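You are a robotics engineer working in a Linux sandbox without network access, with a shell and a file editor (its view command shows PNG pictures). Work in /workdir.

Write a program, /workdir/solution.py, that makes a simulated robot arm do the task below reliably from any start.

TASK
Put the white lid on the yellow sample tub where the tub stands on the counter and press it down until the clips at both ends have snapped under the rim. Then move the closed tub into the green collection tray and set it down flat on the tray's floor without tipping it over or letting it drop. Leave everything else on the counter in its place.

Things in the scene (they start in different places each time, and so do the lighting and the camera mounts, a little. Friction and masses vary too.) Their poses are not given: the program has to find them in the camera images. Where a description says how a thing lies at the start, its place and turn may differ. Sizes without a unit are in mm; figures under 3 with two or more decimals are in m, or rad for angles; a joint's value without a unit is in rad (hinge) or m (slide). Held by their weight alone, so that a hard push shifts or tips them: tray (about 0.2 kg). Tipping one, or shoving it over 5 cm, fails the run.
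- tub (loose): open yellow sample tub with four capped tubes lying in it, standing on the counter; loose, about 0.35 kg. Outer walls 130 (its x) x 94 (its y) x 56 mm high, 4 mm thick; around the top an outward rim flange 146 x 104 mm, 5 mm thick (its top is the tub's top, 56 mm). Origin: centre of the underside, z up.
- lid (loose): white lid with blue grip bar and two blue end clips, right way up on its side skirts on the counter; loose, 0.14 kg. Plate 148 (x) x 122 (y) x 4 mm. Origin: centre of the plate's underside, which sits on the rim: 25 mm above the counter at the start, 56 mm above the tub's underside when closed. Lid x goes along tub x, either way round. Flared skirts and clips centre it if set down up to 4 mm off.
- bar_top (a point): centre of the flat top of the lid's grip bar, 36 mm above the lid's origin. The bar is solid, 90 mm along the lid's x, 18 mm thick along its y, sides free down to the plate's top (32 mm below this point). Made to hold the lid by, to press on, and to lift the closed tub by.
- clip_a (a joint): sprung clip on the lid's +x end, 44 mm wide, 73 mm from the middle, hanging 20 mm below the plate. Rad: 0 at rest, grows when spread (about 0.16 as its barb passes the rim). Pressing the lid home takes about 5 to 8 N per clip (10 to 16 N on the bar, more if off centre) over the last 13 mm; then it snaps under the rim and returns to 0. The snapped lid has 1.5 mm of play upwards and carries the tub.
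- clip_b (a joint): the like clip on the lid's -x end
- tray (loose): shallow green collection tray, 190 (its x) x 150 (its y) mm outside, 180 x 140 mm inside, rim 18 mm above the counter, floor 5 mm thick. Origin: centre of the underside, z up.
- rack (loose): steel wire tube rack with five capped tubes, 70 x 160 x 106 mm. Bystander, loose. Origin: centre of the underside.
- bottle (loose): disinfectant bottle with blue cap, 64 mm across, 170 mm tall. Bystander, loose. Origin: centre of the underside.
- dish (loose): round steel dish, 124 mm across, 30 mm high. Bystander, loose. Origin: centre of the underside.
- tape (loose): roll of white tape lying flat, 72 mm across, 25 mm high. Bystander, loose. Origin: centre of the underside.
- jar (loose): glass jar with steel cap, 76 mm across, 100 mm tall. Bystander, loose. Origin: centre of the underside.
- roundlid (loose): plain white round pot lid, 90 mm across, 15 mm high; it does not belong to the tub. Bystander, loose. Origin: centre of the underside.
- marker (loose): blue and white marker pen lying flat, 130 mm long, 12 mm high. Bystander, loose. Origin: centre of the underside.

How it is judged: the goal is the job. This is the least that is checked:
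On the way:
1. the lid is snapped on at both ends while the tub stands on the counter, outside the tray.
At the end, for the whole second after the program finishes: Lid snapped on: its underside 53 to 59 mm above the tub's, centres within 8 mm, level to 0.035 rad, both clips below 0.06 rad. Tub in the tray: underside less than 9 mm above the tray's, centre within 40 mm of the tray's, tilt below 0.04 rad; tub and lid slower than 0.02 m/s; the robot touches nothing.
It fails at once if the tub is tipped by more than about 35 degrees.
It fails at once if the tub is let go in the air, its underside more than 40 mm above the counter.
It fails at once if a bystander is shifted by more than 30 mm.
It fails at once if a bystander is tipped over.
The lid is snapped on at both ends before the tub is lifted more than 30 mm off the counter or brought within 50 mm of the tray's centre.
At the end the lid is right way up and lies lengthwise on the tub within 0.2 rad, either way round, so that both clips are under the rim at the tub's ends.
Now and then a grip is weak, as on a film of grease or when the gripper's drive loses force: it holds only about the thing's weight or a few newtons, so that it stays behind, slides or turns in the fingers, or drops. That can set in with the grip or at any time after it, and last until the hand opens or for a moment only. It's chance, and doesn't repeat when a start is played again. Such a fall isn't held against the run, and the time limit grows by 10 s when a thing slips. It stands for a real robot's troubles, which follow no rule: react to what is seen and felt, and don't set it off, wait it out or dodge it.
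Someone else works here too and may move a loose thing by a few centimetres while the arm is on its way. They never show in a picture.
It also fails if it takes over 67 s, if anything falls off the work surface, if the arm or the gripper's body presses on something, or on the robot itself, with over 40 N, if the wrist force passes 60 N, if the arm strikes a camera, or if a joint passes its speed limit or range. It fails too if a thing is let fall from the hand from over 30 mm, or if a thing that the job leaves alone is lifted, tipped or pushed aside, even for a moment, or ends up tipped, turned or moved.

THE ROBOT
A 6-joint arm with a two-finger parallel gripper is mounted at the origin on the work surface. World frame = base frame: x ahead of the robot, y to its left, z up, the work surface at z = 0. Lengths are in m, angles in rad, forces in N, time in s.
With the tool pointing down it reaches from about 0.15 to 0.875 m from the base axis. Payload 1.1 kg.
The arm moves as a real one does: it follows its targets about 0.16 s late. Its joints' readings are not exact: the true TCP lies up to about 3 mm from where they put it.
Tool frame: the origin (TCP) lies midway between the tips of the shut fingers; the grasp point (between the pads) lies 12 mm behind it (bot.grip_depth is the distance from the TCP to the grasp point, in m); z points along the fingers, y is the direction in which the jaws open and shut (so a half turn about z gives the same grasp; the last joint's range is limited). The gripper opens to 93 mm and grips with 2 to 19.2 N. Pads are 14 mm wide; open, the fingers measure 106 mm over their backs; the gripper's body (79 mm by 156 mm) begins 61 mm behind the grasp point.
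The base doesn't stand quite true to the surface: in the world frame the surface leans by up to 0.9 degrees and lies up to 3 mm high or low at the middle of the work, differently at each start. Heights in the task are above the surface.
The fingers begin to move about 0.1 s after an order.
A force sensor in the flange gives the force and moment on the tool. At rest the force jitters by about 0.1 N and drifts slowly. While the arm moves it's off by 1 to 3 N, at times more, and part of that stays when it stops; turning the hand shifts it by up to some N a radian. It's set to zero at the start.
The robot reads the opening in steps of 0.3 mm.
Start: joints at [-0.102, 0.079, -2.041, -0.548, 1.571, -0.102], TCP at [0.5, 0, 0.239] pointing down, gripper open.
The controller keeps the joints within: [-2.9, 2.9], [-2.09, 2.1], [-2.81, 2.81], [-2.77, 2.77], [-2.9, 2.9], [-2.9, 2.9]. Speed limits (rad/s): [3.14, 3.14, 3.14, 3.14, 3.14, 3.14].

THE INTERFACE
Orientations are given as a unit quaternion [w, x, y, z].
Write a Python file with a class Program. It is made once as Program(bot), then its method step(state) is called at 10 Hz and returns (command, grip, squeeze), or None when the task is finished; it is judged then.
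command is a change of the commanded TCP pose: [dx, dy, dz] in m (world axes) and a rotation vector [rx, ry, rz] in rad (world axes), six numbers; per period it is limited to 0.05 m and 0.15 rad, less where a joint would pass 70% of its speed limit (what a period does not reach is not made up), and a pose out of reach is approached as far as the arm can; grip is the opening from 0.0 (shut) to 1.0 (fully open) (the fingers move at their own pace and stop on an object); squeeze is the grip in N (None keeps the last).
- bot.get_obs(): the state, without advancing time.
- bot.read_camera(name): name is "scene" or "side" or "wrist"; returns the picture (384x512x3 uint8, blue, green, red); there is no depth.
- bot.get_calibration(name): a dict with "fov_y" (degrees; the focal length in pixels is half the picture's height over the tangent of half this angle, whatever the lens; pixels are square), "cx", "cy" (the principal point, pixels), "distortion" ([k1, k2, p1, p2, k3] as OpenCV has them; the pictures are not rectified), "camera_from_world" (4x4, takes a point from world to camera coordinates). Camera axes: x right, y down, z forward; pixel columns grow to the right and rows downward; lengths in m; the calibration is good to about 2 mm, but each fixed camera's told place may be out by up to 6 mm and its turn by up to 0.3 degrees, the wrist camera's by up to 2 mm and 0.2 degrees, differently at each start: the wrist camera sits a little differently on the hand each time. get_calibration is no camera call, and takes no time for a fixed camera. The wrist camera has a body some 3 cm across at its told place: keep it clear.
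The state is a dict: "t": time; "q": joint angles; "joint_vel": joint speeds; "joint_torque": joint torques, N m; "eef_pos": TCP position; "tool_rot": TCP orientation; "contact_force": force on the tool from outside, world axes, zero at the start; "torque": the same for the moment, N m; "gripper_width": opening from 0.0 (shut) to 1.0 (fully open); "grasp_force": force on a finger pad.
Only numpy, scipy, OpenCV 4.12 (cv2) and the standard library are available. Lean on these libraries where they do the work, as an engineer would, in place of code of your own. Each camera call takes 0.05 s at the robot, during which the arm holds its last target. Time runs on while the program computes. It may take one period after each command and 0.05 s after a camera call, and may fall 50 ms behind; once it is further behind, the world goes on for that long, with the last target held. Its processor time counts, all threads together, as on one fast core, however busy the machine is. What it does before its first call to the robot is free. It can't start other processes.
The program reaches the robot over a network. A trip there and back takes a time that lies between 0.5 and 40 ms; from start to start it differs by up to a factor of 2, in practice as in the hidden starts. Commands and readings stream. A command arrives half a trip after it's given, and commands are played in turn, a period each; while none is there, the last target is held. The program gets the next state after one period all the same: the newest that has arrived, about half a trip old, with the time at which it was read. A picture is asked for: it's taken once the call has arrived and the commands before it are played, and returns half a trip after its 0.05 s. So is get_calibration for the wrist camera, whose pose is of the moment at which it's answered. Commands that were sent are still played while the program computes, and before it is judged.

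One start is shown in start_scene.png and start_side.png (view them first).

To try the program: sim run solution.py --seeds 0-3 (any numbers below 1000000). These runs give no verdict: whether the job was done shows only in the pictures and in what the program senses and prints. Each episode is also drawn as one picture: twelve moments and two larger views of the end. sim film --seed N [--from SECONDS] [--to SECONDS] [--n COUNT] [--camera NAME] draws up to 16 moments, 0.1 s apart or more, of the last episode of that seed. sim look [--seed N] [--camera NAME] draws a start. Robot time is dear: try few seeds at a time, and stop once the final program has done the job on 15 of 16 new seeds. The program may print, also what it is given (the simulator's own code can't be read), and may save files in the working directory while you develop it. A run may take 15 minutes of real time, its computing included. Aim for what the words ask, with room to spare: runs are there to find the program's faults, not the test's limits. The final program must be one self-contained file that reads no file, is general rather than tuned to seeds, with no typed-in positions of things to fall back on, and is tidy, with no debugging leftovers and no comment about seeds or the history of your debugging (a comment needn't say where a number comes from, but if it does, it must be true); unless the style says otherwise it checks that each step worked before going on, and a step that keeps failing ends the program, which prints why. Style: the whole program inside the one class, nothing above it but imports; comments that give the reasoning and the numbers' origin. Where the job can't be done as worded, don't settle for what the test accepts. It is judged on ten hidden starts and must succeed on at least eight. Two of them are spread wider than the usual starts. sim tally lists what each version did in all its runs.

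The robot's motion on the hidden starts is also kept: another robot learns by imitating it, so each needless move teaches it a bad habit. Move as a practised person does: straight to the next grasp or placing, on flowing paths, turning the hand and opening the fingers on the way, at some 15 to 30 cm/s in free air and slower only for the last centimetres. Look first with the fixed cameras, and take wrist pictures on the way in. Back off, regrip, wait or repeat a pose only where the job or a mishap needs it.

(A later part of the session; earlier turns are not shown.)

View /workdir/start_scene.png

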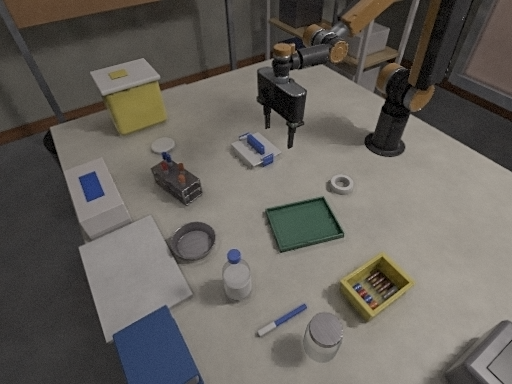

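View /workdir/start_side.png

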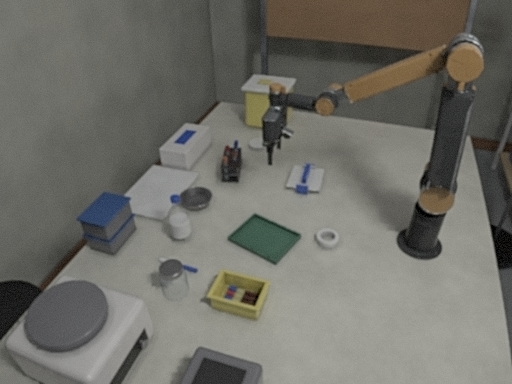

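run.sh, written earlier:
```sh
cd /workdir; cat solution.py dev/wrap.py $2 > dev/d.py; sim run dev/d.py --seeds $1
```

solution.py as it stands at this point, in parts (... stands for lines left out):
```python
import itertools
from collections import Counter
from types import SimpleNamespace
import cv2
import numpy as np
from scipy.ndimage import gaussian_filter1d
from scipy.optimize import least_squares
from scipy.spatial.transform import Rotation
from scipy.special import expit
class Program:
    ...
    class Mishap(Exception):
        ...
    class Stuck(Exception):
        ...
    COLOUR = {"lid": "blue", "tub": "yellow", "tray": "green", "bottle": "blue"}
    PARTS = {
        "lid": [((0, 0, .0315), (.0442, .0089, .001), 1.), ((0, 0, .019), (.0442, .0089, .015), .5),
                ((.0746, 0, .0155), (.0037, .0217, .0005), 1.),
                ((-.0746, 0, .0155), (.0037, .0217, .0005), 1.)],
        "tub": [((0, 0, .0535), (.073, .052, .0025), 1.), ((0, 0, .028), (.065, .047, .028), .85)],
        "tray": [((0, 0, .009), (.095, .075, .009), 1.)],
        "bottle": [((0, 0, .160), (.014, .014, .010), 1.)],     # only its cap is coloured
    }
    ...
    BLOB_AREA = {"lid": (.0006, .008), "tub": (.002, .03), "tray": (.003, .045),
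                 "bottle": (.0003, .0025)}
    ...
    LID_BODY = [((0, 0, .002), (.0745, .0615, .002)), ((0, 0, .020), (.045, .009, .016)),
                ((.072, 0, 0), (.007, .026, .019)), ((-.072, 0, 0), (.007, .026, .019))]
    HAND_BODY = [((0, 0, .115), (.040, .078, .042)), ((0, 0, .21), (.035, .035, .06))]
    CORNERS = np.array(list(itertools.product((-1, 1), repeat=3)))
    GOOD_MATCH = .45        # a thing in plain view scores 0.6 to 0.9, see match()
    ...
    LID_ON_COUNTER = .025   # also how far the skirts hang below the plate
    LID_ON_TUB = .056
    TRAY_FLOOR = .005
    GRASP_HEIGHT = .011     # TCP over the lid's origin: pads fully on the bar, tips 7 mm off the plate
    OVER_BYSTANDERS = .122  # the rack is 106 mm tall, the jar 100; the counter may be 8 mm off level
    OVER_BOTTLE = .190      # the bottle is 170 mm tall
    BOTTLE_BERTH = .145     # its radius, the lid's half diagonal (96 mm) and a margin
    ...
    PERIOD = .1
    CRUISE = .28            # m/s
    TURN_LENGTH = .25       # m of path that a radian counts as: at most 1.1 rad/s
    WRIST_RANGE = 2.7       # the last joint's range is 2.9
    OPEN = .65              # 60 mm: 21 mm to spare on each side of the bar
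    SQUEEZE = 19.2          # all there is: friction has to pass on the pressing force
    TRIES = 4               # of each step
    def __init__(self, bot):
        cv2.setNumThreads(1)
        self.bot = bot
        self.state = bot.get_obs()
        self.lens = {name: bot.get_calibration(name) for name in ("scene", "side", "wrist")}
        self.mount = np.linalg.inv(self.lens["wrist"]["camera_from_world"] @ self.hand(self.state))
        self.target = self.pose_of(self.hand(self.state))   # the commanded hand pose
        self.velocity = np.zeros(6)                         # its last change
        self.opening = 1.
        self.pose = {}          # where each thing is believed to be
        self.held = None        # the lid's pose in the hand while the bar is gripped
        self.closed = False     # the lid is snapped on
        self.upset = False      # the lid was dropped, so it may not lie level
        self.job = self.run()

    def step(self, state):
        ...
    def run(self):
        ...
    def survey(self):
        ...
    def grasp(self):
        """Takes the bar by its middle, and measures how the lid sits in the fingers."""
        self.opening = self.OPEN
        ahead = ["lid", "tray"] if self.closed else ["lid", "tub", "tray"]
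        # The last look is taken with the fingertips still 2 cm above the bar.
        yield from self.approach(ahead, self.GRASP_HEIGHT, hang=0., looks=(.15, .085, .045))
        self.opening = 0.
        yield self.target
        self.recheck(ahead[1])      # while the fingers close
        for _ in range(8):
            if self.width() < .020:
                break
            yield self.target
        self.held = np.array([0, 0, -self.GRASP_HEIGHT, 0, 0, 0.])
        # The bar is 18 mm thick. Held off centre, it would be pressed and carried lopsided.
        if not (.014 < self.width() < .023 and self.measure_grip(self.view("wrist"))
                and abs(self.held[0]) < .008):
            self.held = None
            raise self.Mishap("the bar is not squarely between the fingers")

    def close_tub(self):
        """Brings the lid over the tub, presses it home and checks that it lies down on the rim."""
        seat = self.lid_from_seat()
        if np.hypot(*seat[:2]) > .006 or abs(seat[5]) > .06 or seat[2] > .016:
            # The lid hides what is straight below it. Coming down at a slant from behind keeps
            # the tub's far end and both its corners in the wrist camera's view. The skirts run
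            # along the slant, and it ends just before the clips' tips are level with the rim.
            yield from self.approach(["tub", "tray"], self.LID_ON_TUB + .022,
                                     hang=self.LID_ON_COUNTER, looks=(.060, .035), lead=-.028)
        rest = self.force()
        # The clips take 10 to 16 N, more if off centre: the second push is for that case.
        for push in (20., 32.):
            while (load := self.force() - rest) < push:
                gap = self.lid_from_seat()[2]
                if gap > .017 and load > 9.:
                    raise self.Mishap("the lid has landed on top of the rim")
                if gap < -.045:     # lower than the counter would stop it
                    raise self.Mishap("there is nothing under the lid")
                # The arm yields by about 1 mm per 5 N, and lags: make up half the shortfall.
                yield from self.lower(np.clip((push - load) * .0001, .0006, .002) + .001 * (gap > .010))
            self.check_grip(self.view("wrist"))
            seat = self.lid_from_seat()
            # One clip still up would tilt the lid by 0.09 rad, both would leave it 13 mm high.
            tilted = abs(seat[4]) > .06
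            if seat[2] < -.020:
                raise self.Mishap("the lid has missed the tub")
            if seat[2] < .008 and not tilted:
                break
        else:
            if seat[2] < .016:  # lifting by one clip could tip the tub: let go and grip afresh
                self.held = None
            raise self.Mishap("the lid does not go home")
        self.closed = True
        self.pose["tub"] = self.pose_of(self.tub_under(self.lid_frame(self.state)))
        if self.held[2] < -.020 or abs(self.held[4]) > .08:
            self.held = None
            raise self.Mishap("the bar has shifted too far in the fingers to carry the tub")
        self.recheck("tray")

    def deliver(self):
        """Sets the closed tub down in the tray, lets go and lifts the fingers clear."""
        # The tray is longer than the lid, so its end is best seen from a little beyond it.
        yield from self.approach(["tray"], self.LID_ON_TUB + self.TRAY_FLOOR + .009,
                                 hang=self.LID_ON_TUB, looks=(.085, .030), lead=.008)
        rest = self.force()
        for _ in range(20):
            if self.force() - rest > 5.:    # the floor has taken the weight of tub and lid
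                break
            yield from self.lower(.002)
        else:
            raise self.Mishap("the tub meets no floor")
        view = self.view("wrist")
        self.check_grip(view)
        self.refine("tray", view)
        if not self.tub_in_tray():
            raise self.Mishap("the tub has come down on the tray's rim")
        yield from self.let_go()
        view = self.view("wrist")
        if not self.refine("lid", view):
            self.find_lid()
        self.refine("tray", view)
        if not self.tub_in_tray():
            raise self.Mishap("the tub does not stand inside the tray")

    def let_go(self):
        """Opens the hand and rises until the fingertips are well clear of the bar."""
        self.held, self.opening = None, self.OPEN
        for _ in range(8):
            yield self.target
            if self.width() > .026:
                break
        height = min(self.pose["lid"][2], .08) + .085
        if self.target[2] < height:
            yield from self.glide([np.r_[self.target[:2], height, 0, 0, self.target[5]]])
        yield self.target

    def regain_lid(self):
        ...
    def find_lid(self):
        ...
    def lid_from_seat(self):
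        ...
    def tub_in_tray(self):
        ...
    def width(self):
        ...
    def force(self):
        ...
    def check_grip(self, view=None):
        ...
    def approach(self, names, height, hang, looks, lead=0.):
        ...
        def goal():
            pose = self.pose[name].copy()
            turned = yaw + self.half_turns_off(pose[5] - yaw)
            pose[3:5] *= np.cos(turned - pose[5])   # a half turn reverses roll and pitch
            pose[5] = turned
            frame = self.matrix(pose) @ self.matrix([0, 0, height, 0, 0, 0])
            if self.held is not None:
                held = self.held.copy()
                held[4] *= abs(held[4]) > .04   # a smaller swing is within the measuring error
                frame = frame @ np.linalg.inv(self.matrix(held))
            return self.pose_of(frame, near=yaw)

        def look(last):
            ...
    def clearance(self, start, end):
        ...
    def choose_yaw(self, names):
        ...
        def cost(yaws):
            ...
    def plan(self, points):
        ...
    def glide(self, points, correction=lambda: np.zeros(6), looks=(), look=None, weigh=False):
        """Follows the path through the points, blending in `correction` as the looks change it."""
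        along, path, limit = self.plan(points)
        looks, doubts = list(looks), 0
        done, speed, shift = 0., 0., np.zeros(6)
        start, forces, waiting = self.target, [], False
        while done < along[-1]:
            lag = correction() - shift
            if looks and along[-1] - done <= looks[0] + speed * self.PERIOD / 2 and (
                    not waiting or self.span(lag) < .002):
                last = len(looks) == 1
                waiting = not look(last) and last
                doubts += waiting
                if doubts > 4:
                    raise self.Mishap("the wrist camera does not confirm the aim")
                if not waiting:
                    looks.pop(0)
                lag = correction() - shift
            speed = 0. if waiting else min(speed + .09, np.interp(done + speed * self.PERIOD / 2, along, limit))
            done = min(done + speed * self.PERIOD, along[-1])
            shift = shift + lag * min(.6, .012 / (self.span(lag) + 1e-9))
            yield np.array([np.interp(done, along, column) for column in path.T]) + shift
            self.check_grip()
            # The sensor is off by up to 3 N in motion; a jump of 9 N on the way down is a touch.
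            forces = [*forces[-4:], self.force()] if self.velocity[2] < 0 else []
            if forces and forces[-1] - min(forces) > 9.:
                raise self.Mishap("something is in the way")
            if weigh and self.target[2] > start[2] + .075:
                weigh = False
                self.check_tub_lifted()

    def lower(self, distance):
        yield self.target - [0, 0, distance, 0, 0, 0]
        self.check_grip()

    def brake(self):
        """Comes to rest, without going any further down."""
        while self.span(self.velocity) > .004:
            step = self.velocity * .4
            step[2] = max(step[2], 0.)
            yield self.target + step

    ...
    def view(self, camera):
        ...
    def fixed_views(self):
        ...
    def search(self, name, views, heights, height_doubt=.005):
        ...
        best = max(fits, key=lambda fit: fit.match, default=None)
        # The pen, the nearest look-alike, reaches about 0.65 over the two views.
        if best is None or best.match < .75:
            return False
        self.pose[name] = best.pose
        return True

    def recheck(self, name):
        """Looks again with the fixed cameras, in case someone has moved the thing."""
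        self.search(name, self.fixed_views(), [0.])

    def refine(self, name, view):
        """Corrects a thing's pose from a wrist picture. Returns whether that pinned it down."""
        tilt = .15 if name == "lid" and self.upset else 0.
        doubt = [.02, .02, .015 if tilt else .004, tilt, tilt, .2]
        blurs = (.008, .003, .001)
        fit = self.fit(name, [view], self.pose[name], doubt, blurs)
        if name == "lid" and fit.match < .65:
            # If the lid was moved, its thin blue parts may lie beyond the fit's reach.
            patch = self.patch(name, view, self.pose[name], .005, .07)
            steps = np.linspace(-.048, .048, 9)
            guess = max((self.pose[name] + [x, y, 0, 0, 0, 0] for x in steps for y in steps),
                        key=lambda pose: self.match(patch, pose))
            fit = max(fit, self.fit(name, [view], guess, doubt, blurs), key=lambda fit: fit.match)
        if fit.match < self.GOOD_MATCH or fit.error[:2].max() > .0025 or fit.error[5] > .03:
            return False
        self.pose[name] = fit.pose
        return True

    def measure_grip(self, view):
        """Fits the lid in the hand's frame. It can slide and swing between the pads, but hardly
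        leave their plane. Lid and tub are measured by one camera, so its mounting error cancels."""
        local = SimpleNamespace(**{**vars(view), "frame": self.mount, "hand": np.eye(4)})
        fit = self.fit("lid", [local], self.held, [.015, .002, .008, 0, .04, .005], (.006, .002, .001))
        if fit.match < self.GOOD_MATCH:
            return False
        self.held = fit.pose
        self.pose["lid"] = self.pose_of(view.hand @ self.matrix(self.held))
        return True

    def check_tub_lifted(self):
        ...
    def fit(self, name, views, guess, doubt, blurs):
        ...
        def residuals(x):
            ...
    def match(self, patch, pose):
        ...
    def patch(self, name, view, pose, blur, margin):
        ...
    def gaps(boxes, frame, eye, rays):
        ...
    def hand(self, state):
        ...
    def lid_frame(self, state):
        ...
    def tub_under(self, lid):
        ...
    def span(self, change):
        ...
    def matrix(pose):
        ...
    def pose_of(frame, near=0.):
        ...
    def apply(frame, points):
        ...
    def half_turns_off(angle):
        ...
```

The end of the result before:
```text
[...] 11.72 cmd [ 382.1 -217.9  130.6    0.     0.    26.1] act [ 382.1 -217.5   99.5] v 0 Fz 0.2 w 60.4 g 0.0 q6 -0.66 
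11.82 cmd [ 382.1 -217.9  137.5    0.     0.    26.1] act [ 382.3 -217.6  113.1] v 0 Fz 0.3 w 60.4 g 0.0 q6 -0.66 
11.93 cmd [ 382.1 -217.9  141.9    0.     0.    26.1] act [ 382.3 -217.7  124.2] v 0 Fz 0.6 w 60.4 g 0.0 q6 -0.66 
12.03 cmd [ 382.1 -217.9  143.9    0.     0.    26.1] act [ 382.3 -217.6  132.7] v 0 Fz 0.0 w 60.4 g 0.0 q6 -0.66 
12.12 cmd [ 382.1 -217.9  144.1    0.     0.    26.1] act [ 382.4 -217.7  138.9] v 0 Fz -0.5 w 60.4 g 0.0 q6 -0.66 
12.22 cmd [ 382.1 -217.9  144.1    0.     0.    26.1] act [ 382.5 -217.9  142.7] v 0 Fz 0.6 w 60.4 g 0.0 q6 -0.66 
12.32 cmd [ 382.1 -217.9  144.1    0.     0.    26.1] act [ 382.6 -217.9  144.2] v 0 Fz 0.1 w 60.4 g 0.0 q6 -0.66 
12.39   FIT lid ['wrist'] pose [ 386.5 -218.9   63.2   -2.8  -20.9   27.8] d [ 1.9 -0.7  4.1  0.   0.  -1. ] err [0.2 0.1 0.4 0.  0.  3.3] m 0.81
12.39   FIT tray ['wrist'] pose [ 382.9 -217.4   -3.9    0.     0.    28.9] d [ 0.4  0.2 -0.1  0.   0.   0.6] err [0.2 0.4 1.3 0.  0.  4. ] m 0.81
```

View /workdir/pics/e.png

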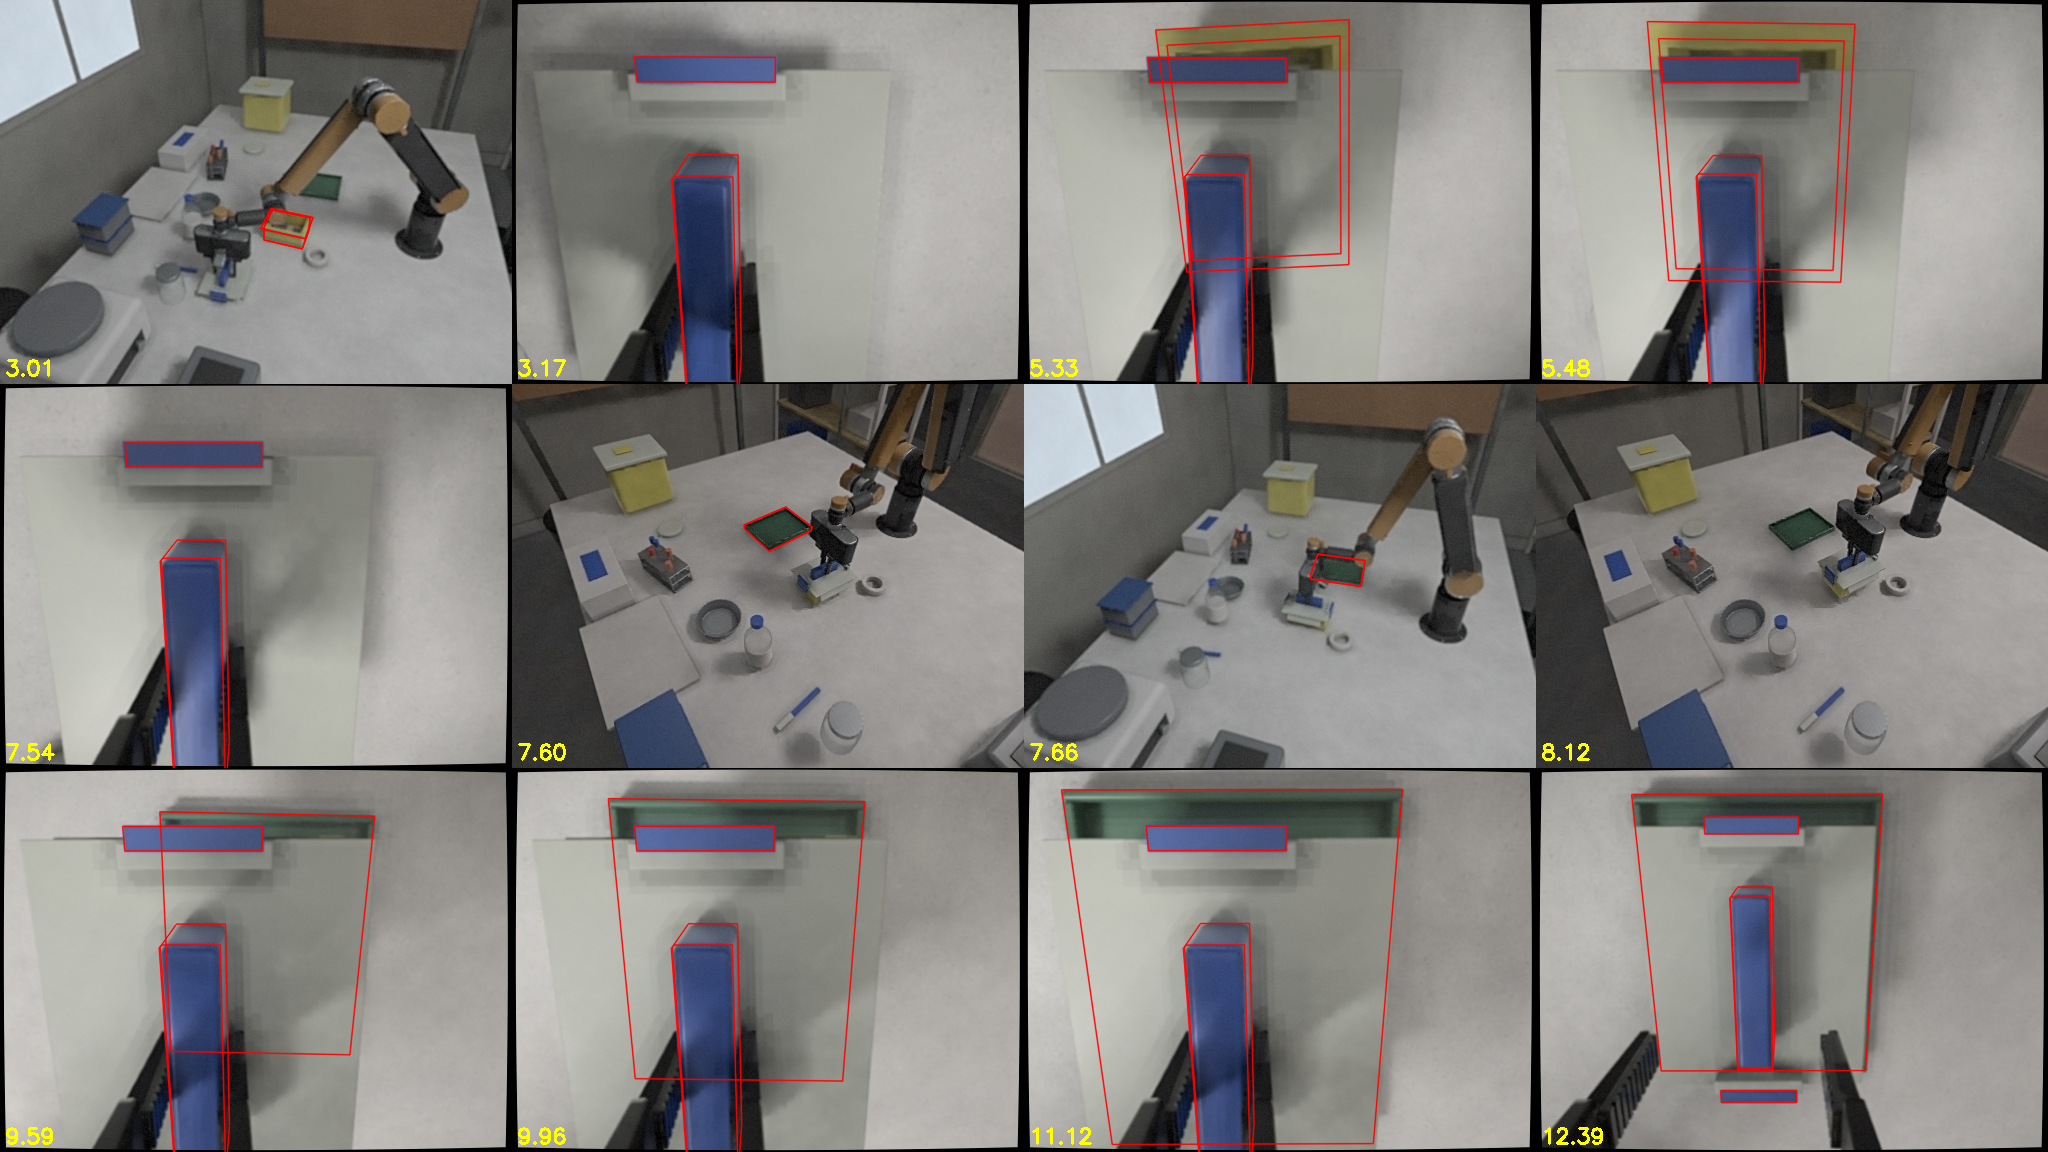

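```bash
cd /workdir; python3 dev/show.py 649_106 f 5.3 9.5 >/dev/null
```

View /workdir/pics/e.png

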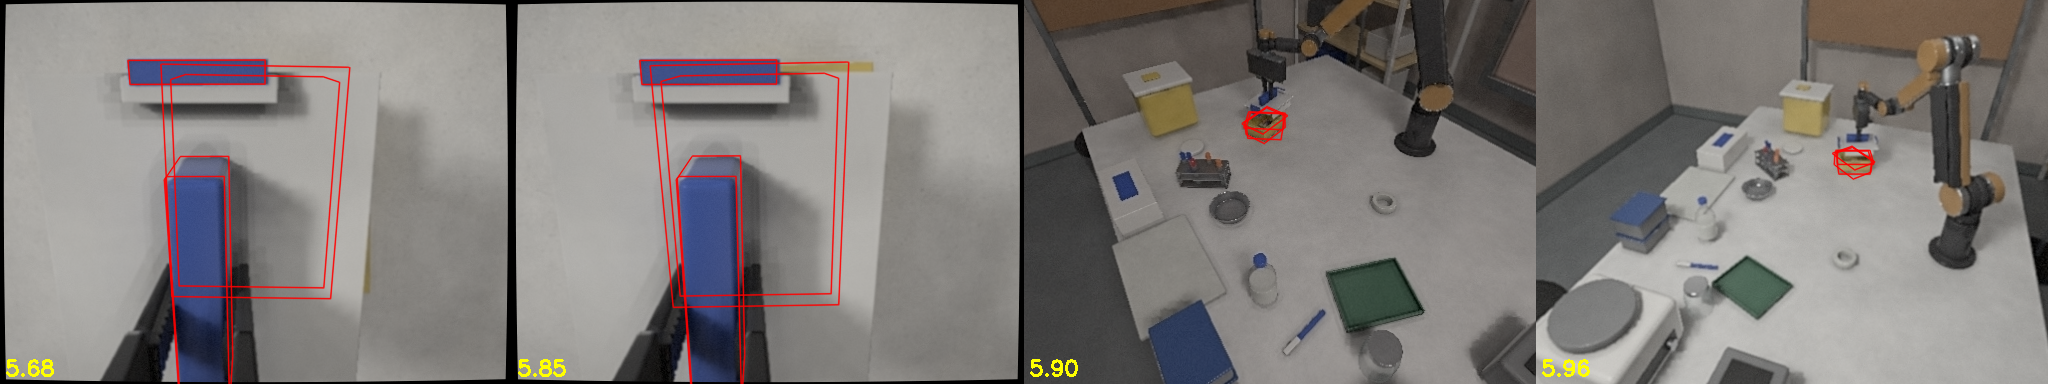

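```bash
cd /workdir; cat > dev/ed.py <<'E'
s=open('/workdir/solution.py').read()
def rep(a,b):
    global s
    assert s.count(a)==1,(s.count(a),a)
    s=s.replace(a,b)
def between(a,b,c):
    global s
    i=s.index(a);j=s.index(b,i);s=s[:i]+c+s[j:]
def save(): open('/workdir/solution.py','w').write(s)
E
python3 - <<'E'
import sys;sys.path.insert(0,'dev')
from ed import *
rep('''            if looks and along[-1] - done <= looks[0] + speed * self.PERIOD / 2 and (
                    not waiting or self.span(lag) < .002):
''','''            due = looks and along[-1] - done <= looks[0] + speed * self.PERIOD / 2
            if self.span(lag) < .002 if waiting else due:
''')
rep("if weigh and self.target[2] > start[2] + .075:","if weigh and self.state[\"eef_pos\"][2] > start[2] + .05:")
rep('''        self.upset = False ''','''        self.swing_bias = None  # the lid's apparent pitch in the hand when it is known to be none
        self.upset = False ''')
rep('''        self.held = np.array([0, 0, -self.GRASP_HEIGHT, 0, 0, 0.])
''','''        self.held, self.swing_bias = np.array([0, 0, -self.GRASP_HEIGHT, 0, 0, 0.]), None
''')
between('''        fit = self.fit("lid", [local]''','''        self.pose["lid"] = self.pose_of(view.hand @''','''        doubt = np.array([.015, .002, .008, 0, .1, .005])
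        fit = self.fit("lid", [local], self.held, doubt, (.006, .002))
        if fit.match < self.GOOD_MATCH:
            return False
        # Sheen on the bar can feign a swing of 0.1 rad, so swing is counted from the grasp on,
        # and a small one is ignored: the clips level the lid as they meet the rim.
        if self.swing_bias is None:
            self.swing_bias = fit.pose[4]
        swing = fit.pose[4] - self.swing_bias
        guess, doubt[4] = np.r_[fit.pose[:4], swing * (abs(swing) > .09), fit.pose[5]], 0
        self.held = self.fit("lid", [local], guess, doubt, (.002, .001)).pose
''')
rep('''                held = self.held.copy()
                held[4] *= abs(held[4]) > .04   # a smaller swing is within the measuring error
                frame = frame @ np.linalg.inv(self.matrix(held))
''','''                frame = frame @ np.linalg.inv(self.matrix(self.held))
''')
rep('''            pose[3:5] *= np.cos(turned - pose[5])   # a half turn reverses roll and pitch
''','''            # A half turn reverses roll and pitch; a slight tilt is within the measuring error.
            pose[3:5] *= np.cos(turned - pose[5]) * (abs(pose[3:5]) > .07)
''')
rep('''            # One clip still up would tilt the lid by 0.09 rad, both would leave it 13 mm high.
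            tilted = abs(seat[4]) > .06
''','''            # One clip caught on the rim would tilt the lid by 0.14 rad, two would hold it 13 mm up.
            tilted = abs(seat[4]) > .08
''')
rep('''        for _ in range(20):
            if self.force() - rest > 5.:    # the floor has taken the weight of tub and lid
                break
            yield from self.lower(.002)
        else:
            raise self.Mishap("the tub meets no floor")
''','''        for _ in range(20):
            if self.force() - rest > 4.:    # the floor has taken the weight of tub and lid
                break
            yield from self.lower(.002)
        else:
            raise self.Mishap("the tub meets no floor")
        yield self.eased()
''')
rep('''        for _ in range(8):
            yield self.target
            if self.width() > .026:
''','''        for _ in range(8):
            yield self.eased()      # under load, the opening fingers would drag the lid along
            if self.width() > .026:
''')
rep('''    def brake(self):''','''    def eased(self):
        """The target, drawn back to where the hand really is, but for a light touch."""
        target = self.target.copy()
        target[2] = max(target[2], self.state["eef_pos"][2] - .002)
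        return target

    def brake(self):''')
between('''    def recheck(''','''    def refine(''','''    def recheck(self, name):
        """Looks again with the fixed cameras, in case someone has moved the thing.

        Their calibration alone can put a distant thing 25 mm off. By now the wrist camera has
        placed the lid, so each is first shifted until it sees the lid in that place too.
        """
        views = self.fixed_views()
        for view in views:
            lid = self.pose["lid"] if self.held is None else self.pose_of(view.hand @ self.matrix(self.held))
            fit = self.fit("lid", [view], lid, [.006, .006, .006, 0, 0, 0], (.005, .002))
            if fit.match > self.GOOD_MATCH:
                view.frame[:3, 3] -= (fit.pose - lid)[:3]
        self.search(name, views, [0.])

''')
save()
E
rm data/r_*; bash dev/run.sh 2-7
```

```text
seed 2: ran (17.32 s, 0.32 s of it while the program computed)
  peaks (forces smoothed over 0.04 s; joint_speed as a share of its limit): {'wrist_N': 35.07, 'joint_speed': 0.43}; upsets: ['lid was moved 19 mm at 1.0 s']
  printed:
    Done: the closed tub stands in the tray.
    log 649_106
seed 3: ran (13.67 s, 0.4 s of it while the program computed)
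  peaks (forces smoothed over 0.04 s; joint_speed as a share of its limit): {'wrist_N': 23.94, 'joint_speed': 0.23}; upsets: ['lid was moved 25 mm at 0.6 s']
  printed:
    Done: the closed tub stands in the tray.
    log 543_64
seed 4: ran (14.75 s, 0.26 s of it while the program computed)
  peaks (forces smoothed over 0.04 s; joint_speed as a share of its limit): {'wrist_N': 20.88, 'joint_speed': 0.39}
  printed:
    Done: the closed tub stands in the tray.
    log 579_-69
seed 5: ran (15.53 s, 0.36 s of it while the program computed)
  peaks (forces smoothed over 0.04 s; joint_speed as a share of its limit): {'wrist_N': 22.31, 'joint_speed': 0.2}
  printed:
    Done: the closed tub stands in the tray.
    log 563_-328
seed 6: ran (16.52 s, 0.3 s of it while the program computed)
  peaks (forces smoothed over 0.04 s; joint_speed as a share of its limit): {'wrist_N': 24.06, 'joint_speed': 0.51}
  printed:
    3.2 s, closing the tub: the bar has slipped out of the fingers
    Done: the closed tub stands in the tray.
    log 533_-217
seed 7: ran (15.17 s, 0.36 s of it while the program computed)
  peaks (forces smoothed over 0.04 s; joint_speed as a share of its limit): {'wrist_N': 21.33, 'joint_speed': 0.25}
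  printed:
    Done: the closed tub stands in the tray.
    log 521_116
seed 2 drawn, picture: /workdir/pics/film_24_2.png
seed 3 drawn, picture: /workdir/pics/film_24_3.png
seed 4 drawn, picture: /workdir/pics/film_24_4.png
seed 5 drawn, picture: /workdir/pics/film_24_5.png
seed 6 drawn, picture: /workdir/pics/film_24_6.png
seed 7 drawn, picture: /workdir/pics/film_24_7.png
6 run
```

```bash
cd /workdir; cat > dev/sum.py <<'E'
import sys,pickle,glob,numpy as np
np.set_printoptions(precision=1,suppress=True,linewidth=220)
for f in (['data/r_%s.pkl'%a for a in sys.argv[1:]] or sorted(glob.glob('data/r_*'))):
    L,pics,fits=pickle.load(open(f,'rb'));print(f)
    for n in('tub','tray'):
        fx={}
        for x in fits:
            if x[1]==n and len(x[2])==2 and (x[0] not in fx or x[7]>fx[x[0]][7]): fx[x[0]]=x
        w=[x for x in fits if x[1]==n and len(x[2])==1]
        g=[x for x in w if x[7]>.45]
        if not g: continue
        tr=g[-1][5];e=lambda p:np.r_[p[:3]-tr[:3],(p[5]-tr[5]+np.pi/2)%np.pi-np.pi/2]*1e3
        print('  ',n,(tr[:3]*1e3),'fixed',*['%s %.2f'%(e(x[5]),x[7]) for x in fx.values()],'| wrist',*['%s %.2f'%(e(x[5]),x[7]) for x in w[:4]])
    S=[(st['t'],st['contact_force'][2],se) for st,c,o,se in L if se is not None and abs(se[0])<.03 and abs(se[1])<.03]
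    if S: print('   press F',np.array([s[1] for s in S]),'seat',S[-1][2]*1e3)
    H=[x for x in fits if x[1]=='lid' and abs(x[5][0])<.05 and abs(x[5][1])<.05]
    print('   pitch',np.array([x[5][4] for x in H if x[6][4]>0])*1e3,'z',np.array([x[5][2] for x in H if x[6][4]==0])*1e3,'x',np.array([x[5][0] for x in H if x[6][4]==0])*1e3,'minm %.2f'%min(x[7] for x in H))
    print('   align',*['%s %.2f'%((x[5]-x[4])[:3]*1e3,x[7]) for x in fits if x[1]=='lid' and len(x[2])==1 and pics[x[2][0]][0]!='wrist'])
E
python3 dev/sum.py; python3 dev/show.py 533_-217 s 2 6.2 | cut -c1-170
```

View /workdir/pics/film_24_6.png

```text
data/r_521_116.pkl
   tub [445.4 434.9   3.5] fixed [1.1 0.7 5.8 1.8] 1.29 [ 0.  -1.1  5.2  4.3] 1.31 | wrist [-0.3  1.   1.7  4.3] 0.74 [0. 0. 0. 0.] 0.83
   tray [ 488.9 -400.1   -9.5] fixed [-2.6  4.6  9.5 -6.7] 1.57 [ 1.2  4.6  9.  -3.3] 1.42 | wrist [-0.2  0.1  1.3 -0.1] 0.89 [-0.4 -0.3 -0.7  1.6] 0.85 [-0.5 -0.4  1.1  4.1] 0.84 [0. 0. 0. 0.] 0.86
   press F [-1.1 -1.2 -1.3 -1.5 -0.9 -1.3 -0.2  1.9  1.8  3.4  2.1  3.5  7.5 12.4 15.6 18.1 19.4] seat [  3.9   1.   -2.8   4.6 -15.4   5.4]
   pitch [-37.    8.8   6.4   0.6 -10.8   8.8 -45.6] z [-15.8 -15.8 -15.4 -15.3 -15.8 -15.6 -15.4] x [-0.9 -0.9 -0.8 -1.  -1.  -1.  -1. ] minm 0.76
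   align [-0.2  1.2 -0.3] 0.67 [ 2.1  1.7 -1.1] 0.51 [-3.1 -0.   1.3] 0.75 [3.  0.6 0.6] 0.52
data/r_533_-217.pkl
   tub [412.1 287.1   2.3] fixed [ 2.3 -3.3  0.3  5.1] 1.25 [ 2.5 -2.4  1.5  9.2] 1.26 [ 2.5 -2.2  2.3  8.6] 1.26 | wrist [-0.8 -1.3  2.3 16.8] 0.00 [0. 0. 0. 0.] 0.74
   tray [529.3  91.8  -2.4] fixed [ 2.4 -5.6  1.1 16.6] 1.67 [-3.9 -6.4 -2.  18.1] 1.64 | wrist [ 0.5 -0.4 -1.7  2.7] 0.89 [-0.   0.1 -1.  -1. ] 0.86 [-0.  -0.5  0.7  1.3] 0.88 [0. 0. 0. 0.] 0.88
   press F [-1.2 -1.5 -1.3 -0.7 -1.2 -0.3  1.6  3.9  1.3 -0.4  2.3 13.5 19.4] seat [-1.9 -2.9 -1.8  8.8 -7.2 -2. ]
   pitch [-52.3 -26.5  33.3  32.2  51.4 -41.4 -20.6 -25.8] z [-11.3 -11.6 -12.3 -13.2 -14.2 -13.  -12.7 -12.8] x [-0.5 -1.  -1.3 -1.5 -1.5 -1.5 -1.4 -1.4] minm 0.75
   align [ 1.   0.2 -0.5] 0.72 [-1.3 -0.6  0.2] 0.61 [ 1.5  0.5 -1.1] 0.72 [-1.8 -0.6  0.1] 0.61 [ 3.7 -1.5 -1.7] 0.67 [ 2.6 -2.   1.8] 0.65
data/r_543_64.pkl
   tub [442.7 261.4  -4.9] fixed [ 2.  -1.4  3.8 12.8] 1.38 [ 1.6 -1.2  4.2 12.8] 1.39 | wrist [ 0.3 -0.3  1.9  0.9] 0.86 [0. 0. 0. 0.] 0.84
   tray [ 389.6 -328.   -10. ] fixed [-2.5  0.2  8.1 -0.9] 1.64 [ -5.4  -7.1   0.3 -34.9] 1.05 | wrist [ 0.4 -0.2 -0.9  3.4] 0.84 [ 0.1 -0.5 -0.8  4.8] 0.87 [-0.3 -0.7  1.1  5.1] 0.86 [0. 0. 0. 0.] 0.87
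   press F [-1.9 -1.8 -1.8 -2.1 -1.4 -0.7 -0.4  1.6  5.1  0.1 -1.9  3.3 10.8 15.7 19.7] seat [  3.9  -0.1  -2.    0.7 -15.    2.5]
   pitch [-68.6 -69.1 -52.8 -50.1 -50.6 -54.5 -85.2] z [-12.2 -13.  -13.7 -13.2 -13.  -13.3 -12.8] x [-1.  -1.2 -1.3 -1.3 -1.1 -1.1 -0.9] minm 0.76
   align [ 0.7 -0.  -0.2] 0.72 [ 1.  -0.4  0.8] 0.35 [-0.4 -0.5 -0.1] 0.73 [ 0.9 -1.3  1.6] 0.28
data/r_563_-328.pkl
   tub [399.8 454.9   0.2] fixed [-0.8 -2.4  4.4 -0.3] 1.32 [-1.1 -2.1  5.   0.1] 1.30 | wrist [-0.1  1.3  1.8  4.8] 0.80 [0. 0. 0. 0.] 0.85
   tray [434.5  52.4  -7.1] fixed [-1.5 -5.6  4.  17.8] 1.71 [ 5.6 -0.9  8.1 31.3] 1.12 | wrist [ 0.  -0.4  0.6 -3.7] 0.85 [-0.2  0.1 -1.5 -0.3] 0.87 [-0.3 -0.3  0.5  1.1] 0.88 [0. 0. 0. 0.] 0.89
   press F [-1.3 -1.3 -1.3 -1.2 -1.  -0.5  1.8  2.4  1.6  2.5  6.1 10.9 14.6 16.9 18.3 19.9] seat [  4.6   2.    1.3   8.9 -15.9   2.3]
   pitch [-11.4   0.9  -3.8 -11.8 -45.7 -43.2 -46.6] z [-14.8 -13.5 -13.6 -12.7 -13.8 -13.5 -14.4] x [-0.5 -0.6 -0.6 -0.4 -0.6 -0.5 -0.5] minm 0.63
   align [ 0.4 -0.1 -0.1] 0.64 [0.2 0.1 0. ] 0.77 [-2.3 -1.8  1.6] 0.74 [ 0.  -0.5  0.4] 0.63
data/r_579_-69.pkl
   tub [ 452.6 -327.5   -0.9] fixed [ -4.2   0.2   4.7 -38. ] 1.47 [-1.2 -6.  -3.3 88.5] 1.38 | wrist [ 0.1  0.3 -1.4 -0.3] 0.84 [0. 0. 0. 0.] 0.86
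   tray [526.2 368.7  -6.5] fixed [-2.4 -2.   6.9  8.8] 1.66 [-0.8 -1.6  9.9 14.5] 1.61 | wrist [-0.2  0.5  0.5 -2.3] 0.89 [ 0.1  0.  -0.7  1.6] 0.87 [ 0.1 -0.4  0.2  0.8] 0.88 [0. 0. 0. 0.] 0.86
   press F [-1.3 -1.1 -1.3 -1.6 -1.5 -0.8  0.7  3.8  2.6  4.3 -0.3  3.7 11.3 15.5 18.7] seat [ 2.7 -2.6 -0.8 -7.8 -9.9  9.6]
   pitch [-35.1 -19.2 -14.4 -40.    2.9   1.3  10.9] z [-12.5 -14.  -14.9 -14.1 -13.2 -13.3 -13.6] x [-0.5 -1.  -1.  -1.  -0.9 -0.9 -0.9] minm 0.74
   align [-3.2 -1.9  3.2] 0.70 [-1.7  1.5 -2.4] 0.72 [-2.7 -0.9  2.5] 0.42 [-0.6  1.5 -2.6] 0.58
data/r_649_106.pkl
   tub [ 417.  -405.1   -2. ] fixed [ 7.1 22.1  1.4 -0.8] 1.50 [ 3.  16.  -0.2 -8.1] 1.43 | wrist [  1.    5.   -0.1 -50.2] 0.00 [ 0.1  1.2 -0.1 -9.1] 0.78 [0. 0. 0. 0.] 0.75
   tray [549.6 353.9  -5.7] fixed [ 5.3  3.  10.2 13.2] 1.68 [ 4.4 -1.9  7.4 12.8] 1.72 | wrist [0.4 0.2 3.5 1.8] 0.75 [-0.6 -0.1 -1.5  1.1] 0.82 [-0.1 -0.7  0.9  1.8] 0.82 [0. 0. 0. 0.] 0.83
   press F [-1.  -0.9 -1.  -0.7 -0.6 -1.4 -1.5 -0.8 -1.4 -1.5  0.7  2.3  2.4  3.1  3.   4.1  1.7 11.  17.8 18.6 22.5 24.7 25.5 27.1 28.8 30.6 32. ] seat [  3.3  -6.8  -7.9 -21.  -10.7   8.8]
   pitch [ 29.5  24.9  15.9   1.  -67.3 -56.5 -33.6 -30.6 -14.2] z [-13.6 -15.5 -16.3 -16.7 -19.4 -13.4 -11.2 -11.1 -12.5] x [-0.1 -0.2 -0.4 -0.5  1.8 -0.1 -0.   0.  -0.1] minm 0.69
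   align [-0.1  2.2 -1.1] 0.67 [6.6 2.4 1.1] 0.70 [-2.7  3.  -2.4] 0.70 [ 5.9  2.8 -2.9] 0.53
2.07 cmd [ 532.5 -215.    37.9    0.     0.   940.9] act [ 533.7 -215.    57.9] v 0 Fz -0.2 w 60.4 g 0.0 q6 -1.42 
2.17 cmd [ 532.5 -215.    35.7    0.     0.   940.8] act [ 533.4 -215.    48.8] v 0 Fz -0.1 w 60.4 g 0.0 q6 -1.42 
2.27 cmd [ 532.5 -215.    35.2    0.     0.   940.8] act [ 533.3 -215.    42.3] v 0 Fz -0.2 w 60.4 g 0.0 q6 -1.41 
2.37 cmd [ 532.5 -215.    35.2    0.     0.   940.8] act [ 533.2 -215.    38.5] v 0 Fz -0.4 w 60.4 g 0.0 q6 -1.41 
2.47 cmd [ 532.5 -215.    35.2    0.     0.   940.8] act [ 533.3 -215.1   37. ] v 0 Fz 0.5 w 60.4 g 0.0 q6 -1.41 
2.59   FIT lid ['scene'] pose [ 533.5 -214.8   23.7    0.     0.   940.8] d [ 1.   0.2 -0.5  0.   0.   0. ] err [3.3 4.5 4.6 0.  0.  0. ] m 0.72
2.59   FIT lid ['side'] pose [ 531.2 -215.6   24.4    0.     0.   940.8] d [-1.3 -0.6  0.2  0.   0.   0. ] err [4.  5.2 4.5 0.  0.  0. ] m 0.61
2.59   FIT tub ['scene', 'side'] pose [ 414.6  284.7    3.8    0.     0.  2494.2] d [  1.8  -5.    3.8   0.    0.  138. ] err [ 1.4  1.6  2.1  0.   0.  24.3] m 1.26
2.59   FIT tub ['scene', 'side'] pose [ 414.6  284.7    3.8    0.     0.  2494.2] d [  2.1  -6.3   3.8   0.    0.  138. ] err [ 1.4  1.6  2.1  0.   0.  24.3] m 1.26
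2.74 cmd [ 532.5 -215.    44.2    0.     0.   940.8] act [ 533.4 -215.1   36.6] v 0 Fz 1.5 w 17.9 g 19.2 q6 -1.41 [ -398.1   327.4   -34.5    -1.3    -2.9 -1548.5]
2.81   FIT lid ['wrist'] pose [  0.5  -1.7 -14.5   0.  -52.3   1.7] d [  0.5  -1.7  -3.5   0.  -52.3   1.7] err [ 0.4  0.2  1.4  0.  19.3  3.5] m 0.78
2.81   FIT lid ['wrist'] pose [ -0.5  -1.9 -11.3   0.    0.    4.9] d [-0.9 -0.2  3.2  0.   0.   3.2] err [0.1 0.2 0.7 0.  0.  3. ] m 0.78
2.91 cmd [ 532.5 -215.    62.2    0.     0.   940.8] act [ 533.4 -215.1   36.6] v 0 Fz 0.8 w 18.1 g 5.7 q6 -1.41 
3.01 cmd [ 532.5 -215.    89.2    0.     0.   940.7] act [ 532.1 -214.4   38.9] v 0 Fz -1.5 w 17.9 g 5.4 q6 -1.41 
3.11 cmd [ 532.4 -214.7  113.     0.     0.   939.8] act [ 531.7 -214.2   51.3] v 0 Fz -0.7 w 17.9 g 5.4 q6 -1.41 
3.21 cmd [ 532.4 -214.5  122.5    0.     0.   939.4] act [ 531.6 -214.2   72.4] v 0 Fz 1.4 w 6.2 g 0.0 q6 -1.41 
3.31 cmd [ 532.4 -214.5  126.3    0.     0.   939.2] act [ 532.5 -214.7   97.3] v 0 Fz 0.3 w 0.8 g 0.0 q6 -1.41 
3.41 cmd [ 532.4 -214.5  126.3    0.     0.   939.2] act [ 533.  -214.9  115.2] v 0 Fz 1.1 w 0.5 g 0.0 q6 -1.41 
3.51 cmd [ 532.4 -214.5  126.3    0.     0.   939.2] act [ 532.7 -214.8  123.3] v 0 Fz -0.1 w 0.5 g 0.0 q6 -1.41 
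3.61 cmd [ 532.4 -214.5  126.3    0.     0.   939.2] act [ 532.5 -214.7  125.6] v 0 Fz -0.0 w 16.5 g 0.0 q6 -1.41 
3.71 cmd [ 532.4 -214.5  135.3    0.     0.   939.2] act [ 532.4 -214.6  125.9] v 0 Fz -0.3 w 44.7 g 0.0 q6 -1.41 
3.81 cmd [ 532.4 -214.5  141.3    0.     0.   939.2] act [ 532.4 -214.6  126.3] v 0 Fz -0.5 w 58.5 g 0.0 q6 -1.41 
3.91 cmd [ 532.4 -214.5  144.9    0.     0.   939.2] act [ 532.3 -214.6  130.7] v 0 Fz -0.9 w 60.1 g 0.0 q6 -1.41 
4.01 cmd [ 532.4 -214.5  146.1    0.     0.   939.2] act [ 532.9 -214.9  138.3] v 0 Fz -0.2 w 60.4 g 0.0 q6 -1.41 
4.11 cmd [ 532.4 -214.5  146.1    0.     0.   939.2] act [ 533.2 -215.   143.7] v 0 Fz 0.3 w 60.4 g 0.0 q6 -1.41 
4.21 cmd [ 532.4 -214.3  130.4   -0.   -12.   939.7] act [ 533.1 -214.9  146.3] v 0 Fz 0.2 w 60.4 g 0.0 q6 -1.41 
4.28   FIT lid ['wrist'] pose [ 532.8 -215.9   53.7   37.4  127.2  947.1] d [ -0.   -0.2  -7.4  30.7 128.8   1.4] err [ 0.5  0.4  0.7 18.5 10.7  3.7] m 0.61
4.28   FIT lid ['wrist'] pose [ 532.8 -215.9   53.7   37.4  127.2  947.1] d [ -0.   -0.2  -7.4  30.7 128.8   1.4] err [ 0.5  0.4  0.7 18.5 10.7  3.7] m 0.61
4.39   FIT lid ['wrist'] pose [ 532.8 -214.1   26.9    7.3  -14.4  942.4] d [  -0.     1.8  -26.8  -30.  -141.6   -4.8] err [ 0.6  0.5  1.2 21.9 13.9  4.4] m 0.75
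4.49 cmd [ 533.  -214.3  103.7    0.     3.3  941.7] act [ 533.1 -214.6  146.9] v 0 Fz -0.7 w 60.4 g 0.0 q6 -1.41 
4.56   FIT lid ['wrist'] pose [ 533.3 -214.2   26.1    2.2  -13.9  942.3] d [ 0.5 -0.1 -0.7 -5.1  0.6 -0.1] err [ 0.5  0.4  1.2 18.4 14.8  4.4] m 0.75
4.66 cmd [ 533.2 -214.2   83.5    0.     5.   942.3] act [ 534.1 -214.1  135.3] v 0 Fz 1.0 w 60.4 g 0.0 q6 -1.41 
4.76 cmd [ 532.7 -214.2   67.4    0.     2.9  941.8] act [ 534.9 -215.1  120. ] v 0 Fz 1.6 w 60.4 g 0.0 q6 -1.41 
4.83   FIT lid ['wrist'] pose [ 532.4 -214.2   24.6   10.8  -12.6  941.3] d [-0.9 -0.  -1.5  8.6  1.2 -1. ] err [ 0.4  0.3  0.9 14.9 10.7  3.8] m 0.77
4.92 cmd [ 532.5 -214.2   55.4    0.     1.4  941.5] act [ 533.4 -214.4   88.5] v 0 Fz -0.5 w 60.4 g 0.0 q6 -1.41 
5.03 cmd [ 532.4 -214.2   46.5    0.     0.6  941.4] act [ 534.3 -214.9   77.8] v 0 Fz 1.2 w 60.4 g 0.0 q6 -1.41 
5.12 cmd [ 532.4 -214.2   40.4    0.     0.2  941.3] act [ 533.9 -214.6   64.9] v 0 Fz -1.2 w 60.4 g 0.0 q6 -1.41 
5.22 cmd [ 532.4 -214.2   36.9    0.     0.1  941.3] act [ 533.5 -214.1   53.8] v 0 Fz -0.2 w 60.4 g 0.0 q6 -1.41 
5.33 cmd [ 532.4 -214.2   35.7    0.     0.1  941.3] act [ 533.4 -213.9   45.7] v 0 Fz -0.4 w 60.4 g 0.0 q6 -1.41 
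5.42 cmd [ 532.4 -214.2   35.7    0.     0.1  941.3] act [ 533.3 -213.8   40.5] v 0 Fz 0.4 w 60.4 g 0.0 q6 -1.41 
5.53 cmd [ 532.4 -214.2   35.7    0.     0.1  941.3] act [ 533.2 -214.    37.9] v 0 Fz 0.8 w 60.4 g 0.0 q6 -1.41 
5.65   FIT lid ['scene'] pose [ 533.9 -213.7   23.5   10.8  -12.6  941.3] d [ 1.5  0.5 -1.1  0.   0.   0. ] err [3.3 4.5 4.6 0.  0.  0. ] m 0.72
5.65   FIT lid ['side'] pose [ 530.6 -214.8   24.7   10.8  -12.6  941.3] d [-1.8 -0.6  0.1  0.   0.   0. ] err [4.1 5.2 4.5 0.  0.  0. ] m 0.61
5.65   FIT tub ['scene', 'side'] pose [ 414.6  284.8    4.6    0.     0.  2493.7] d [  2.5  -4.4   4.6   0.    0.  137.5] err [ 1.4  1.6  2.1  0.   0.  24.2] m 1.26
5.65   FIT tub ['scene', 'side'] pose [ 414.6  284.8    4.6    0.     0.  2493.7] d [  1.6  -6.2   4.6   0.    0.  137.5] err [ 1.4  1.6  2.1  0.   0.  24.2] m 1.26
5.75 cmd [ 532.4 -214.2   44.7    0.     0.1  941.3] act [ 533.3 -214.3   37.1] v 0 Fz 1.8 w 17.9 g 19.2 q6 -1.41 [ -397.8   327.3   -35.     -1.4    -2.9 -1545.2]
5.82   FIT lid ['wrist'] pose [ -0.7  -1.6 -14.9   0.  -26.5   4.2] d [ -0.7  -1.6  -3.9   0.  -26.5   4.2] err [ 0.3  0.2  1.4  0.  17.9  3.5] m 0.77
5.82   FIT lid ['wrist'] pose [ -1.   -1.9 -11.6   0.    0.    7.1] d [-0.4 -0.4  3.4  0.   0.   2.9] err [0.1 0.2 0.7 0.  0.  3. ] m 0.78
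5.92 cmd [ 532.4 -214.2   62.7    0.     0.1  941.3] act [ 533.3 -214.3   37.1] v 0 Fz 1.7 w 17.9 g 19.2 q6 -1.41 
6.02 cmd [ 532.4 -214.2   89.6    0.     0.1  941.3] act [ 531.7 -213.5   39.1] v 0 Fz -2.5 w 17.9 g 19.1 q6 -1.41 
6.12 cmd [ 532.3 -213.9  113.4    0.     0.1  940.3] act [ 531.2 -213.2   51.4] v 0 Fz -1.8 w 17.9 g 19.1 q6 -1.41
```

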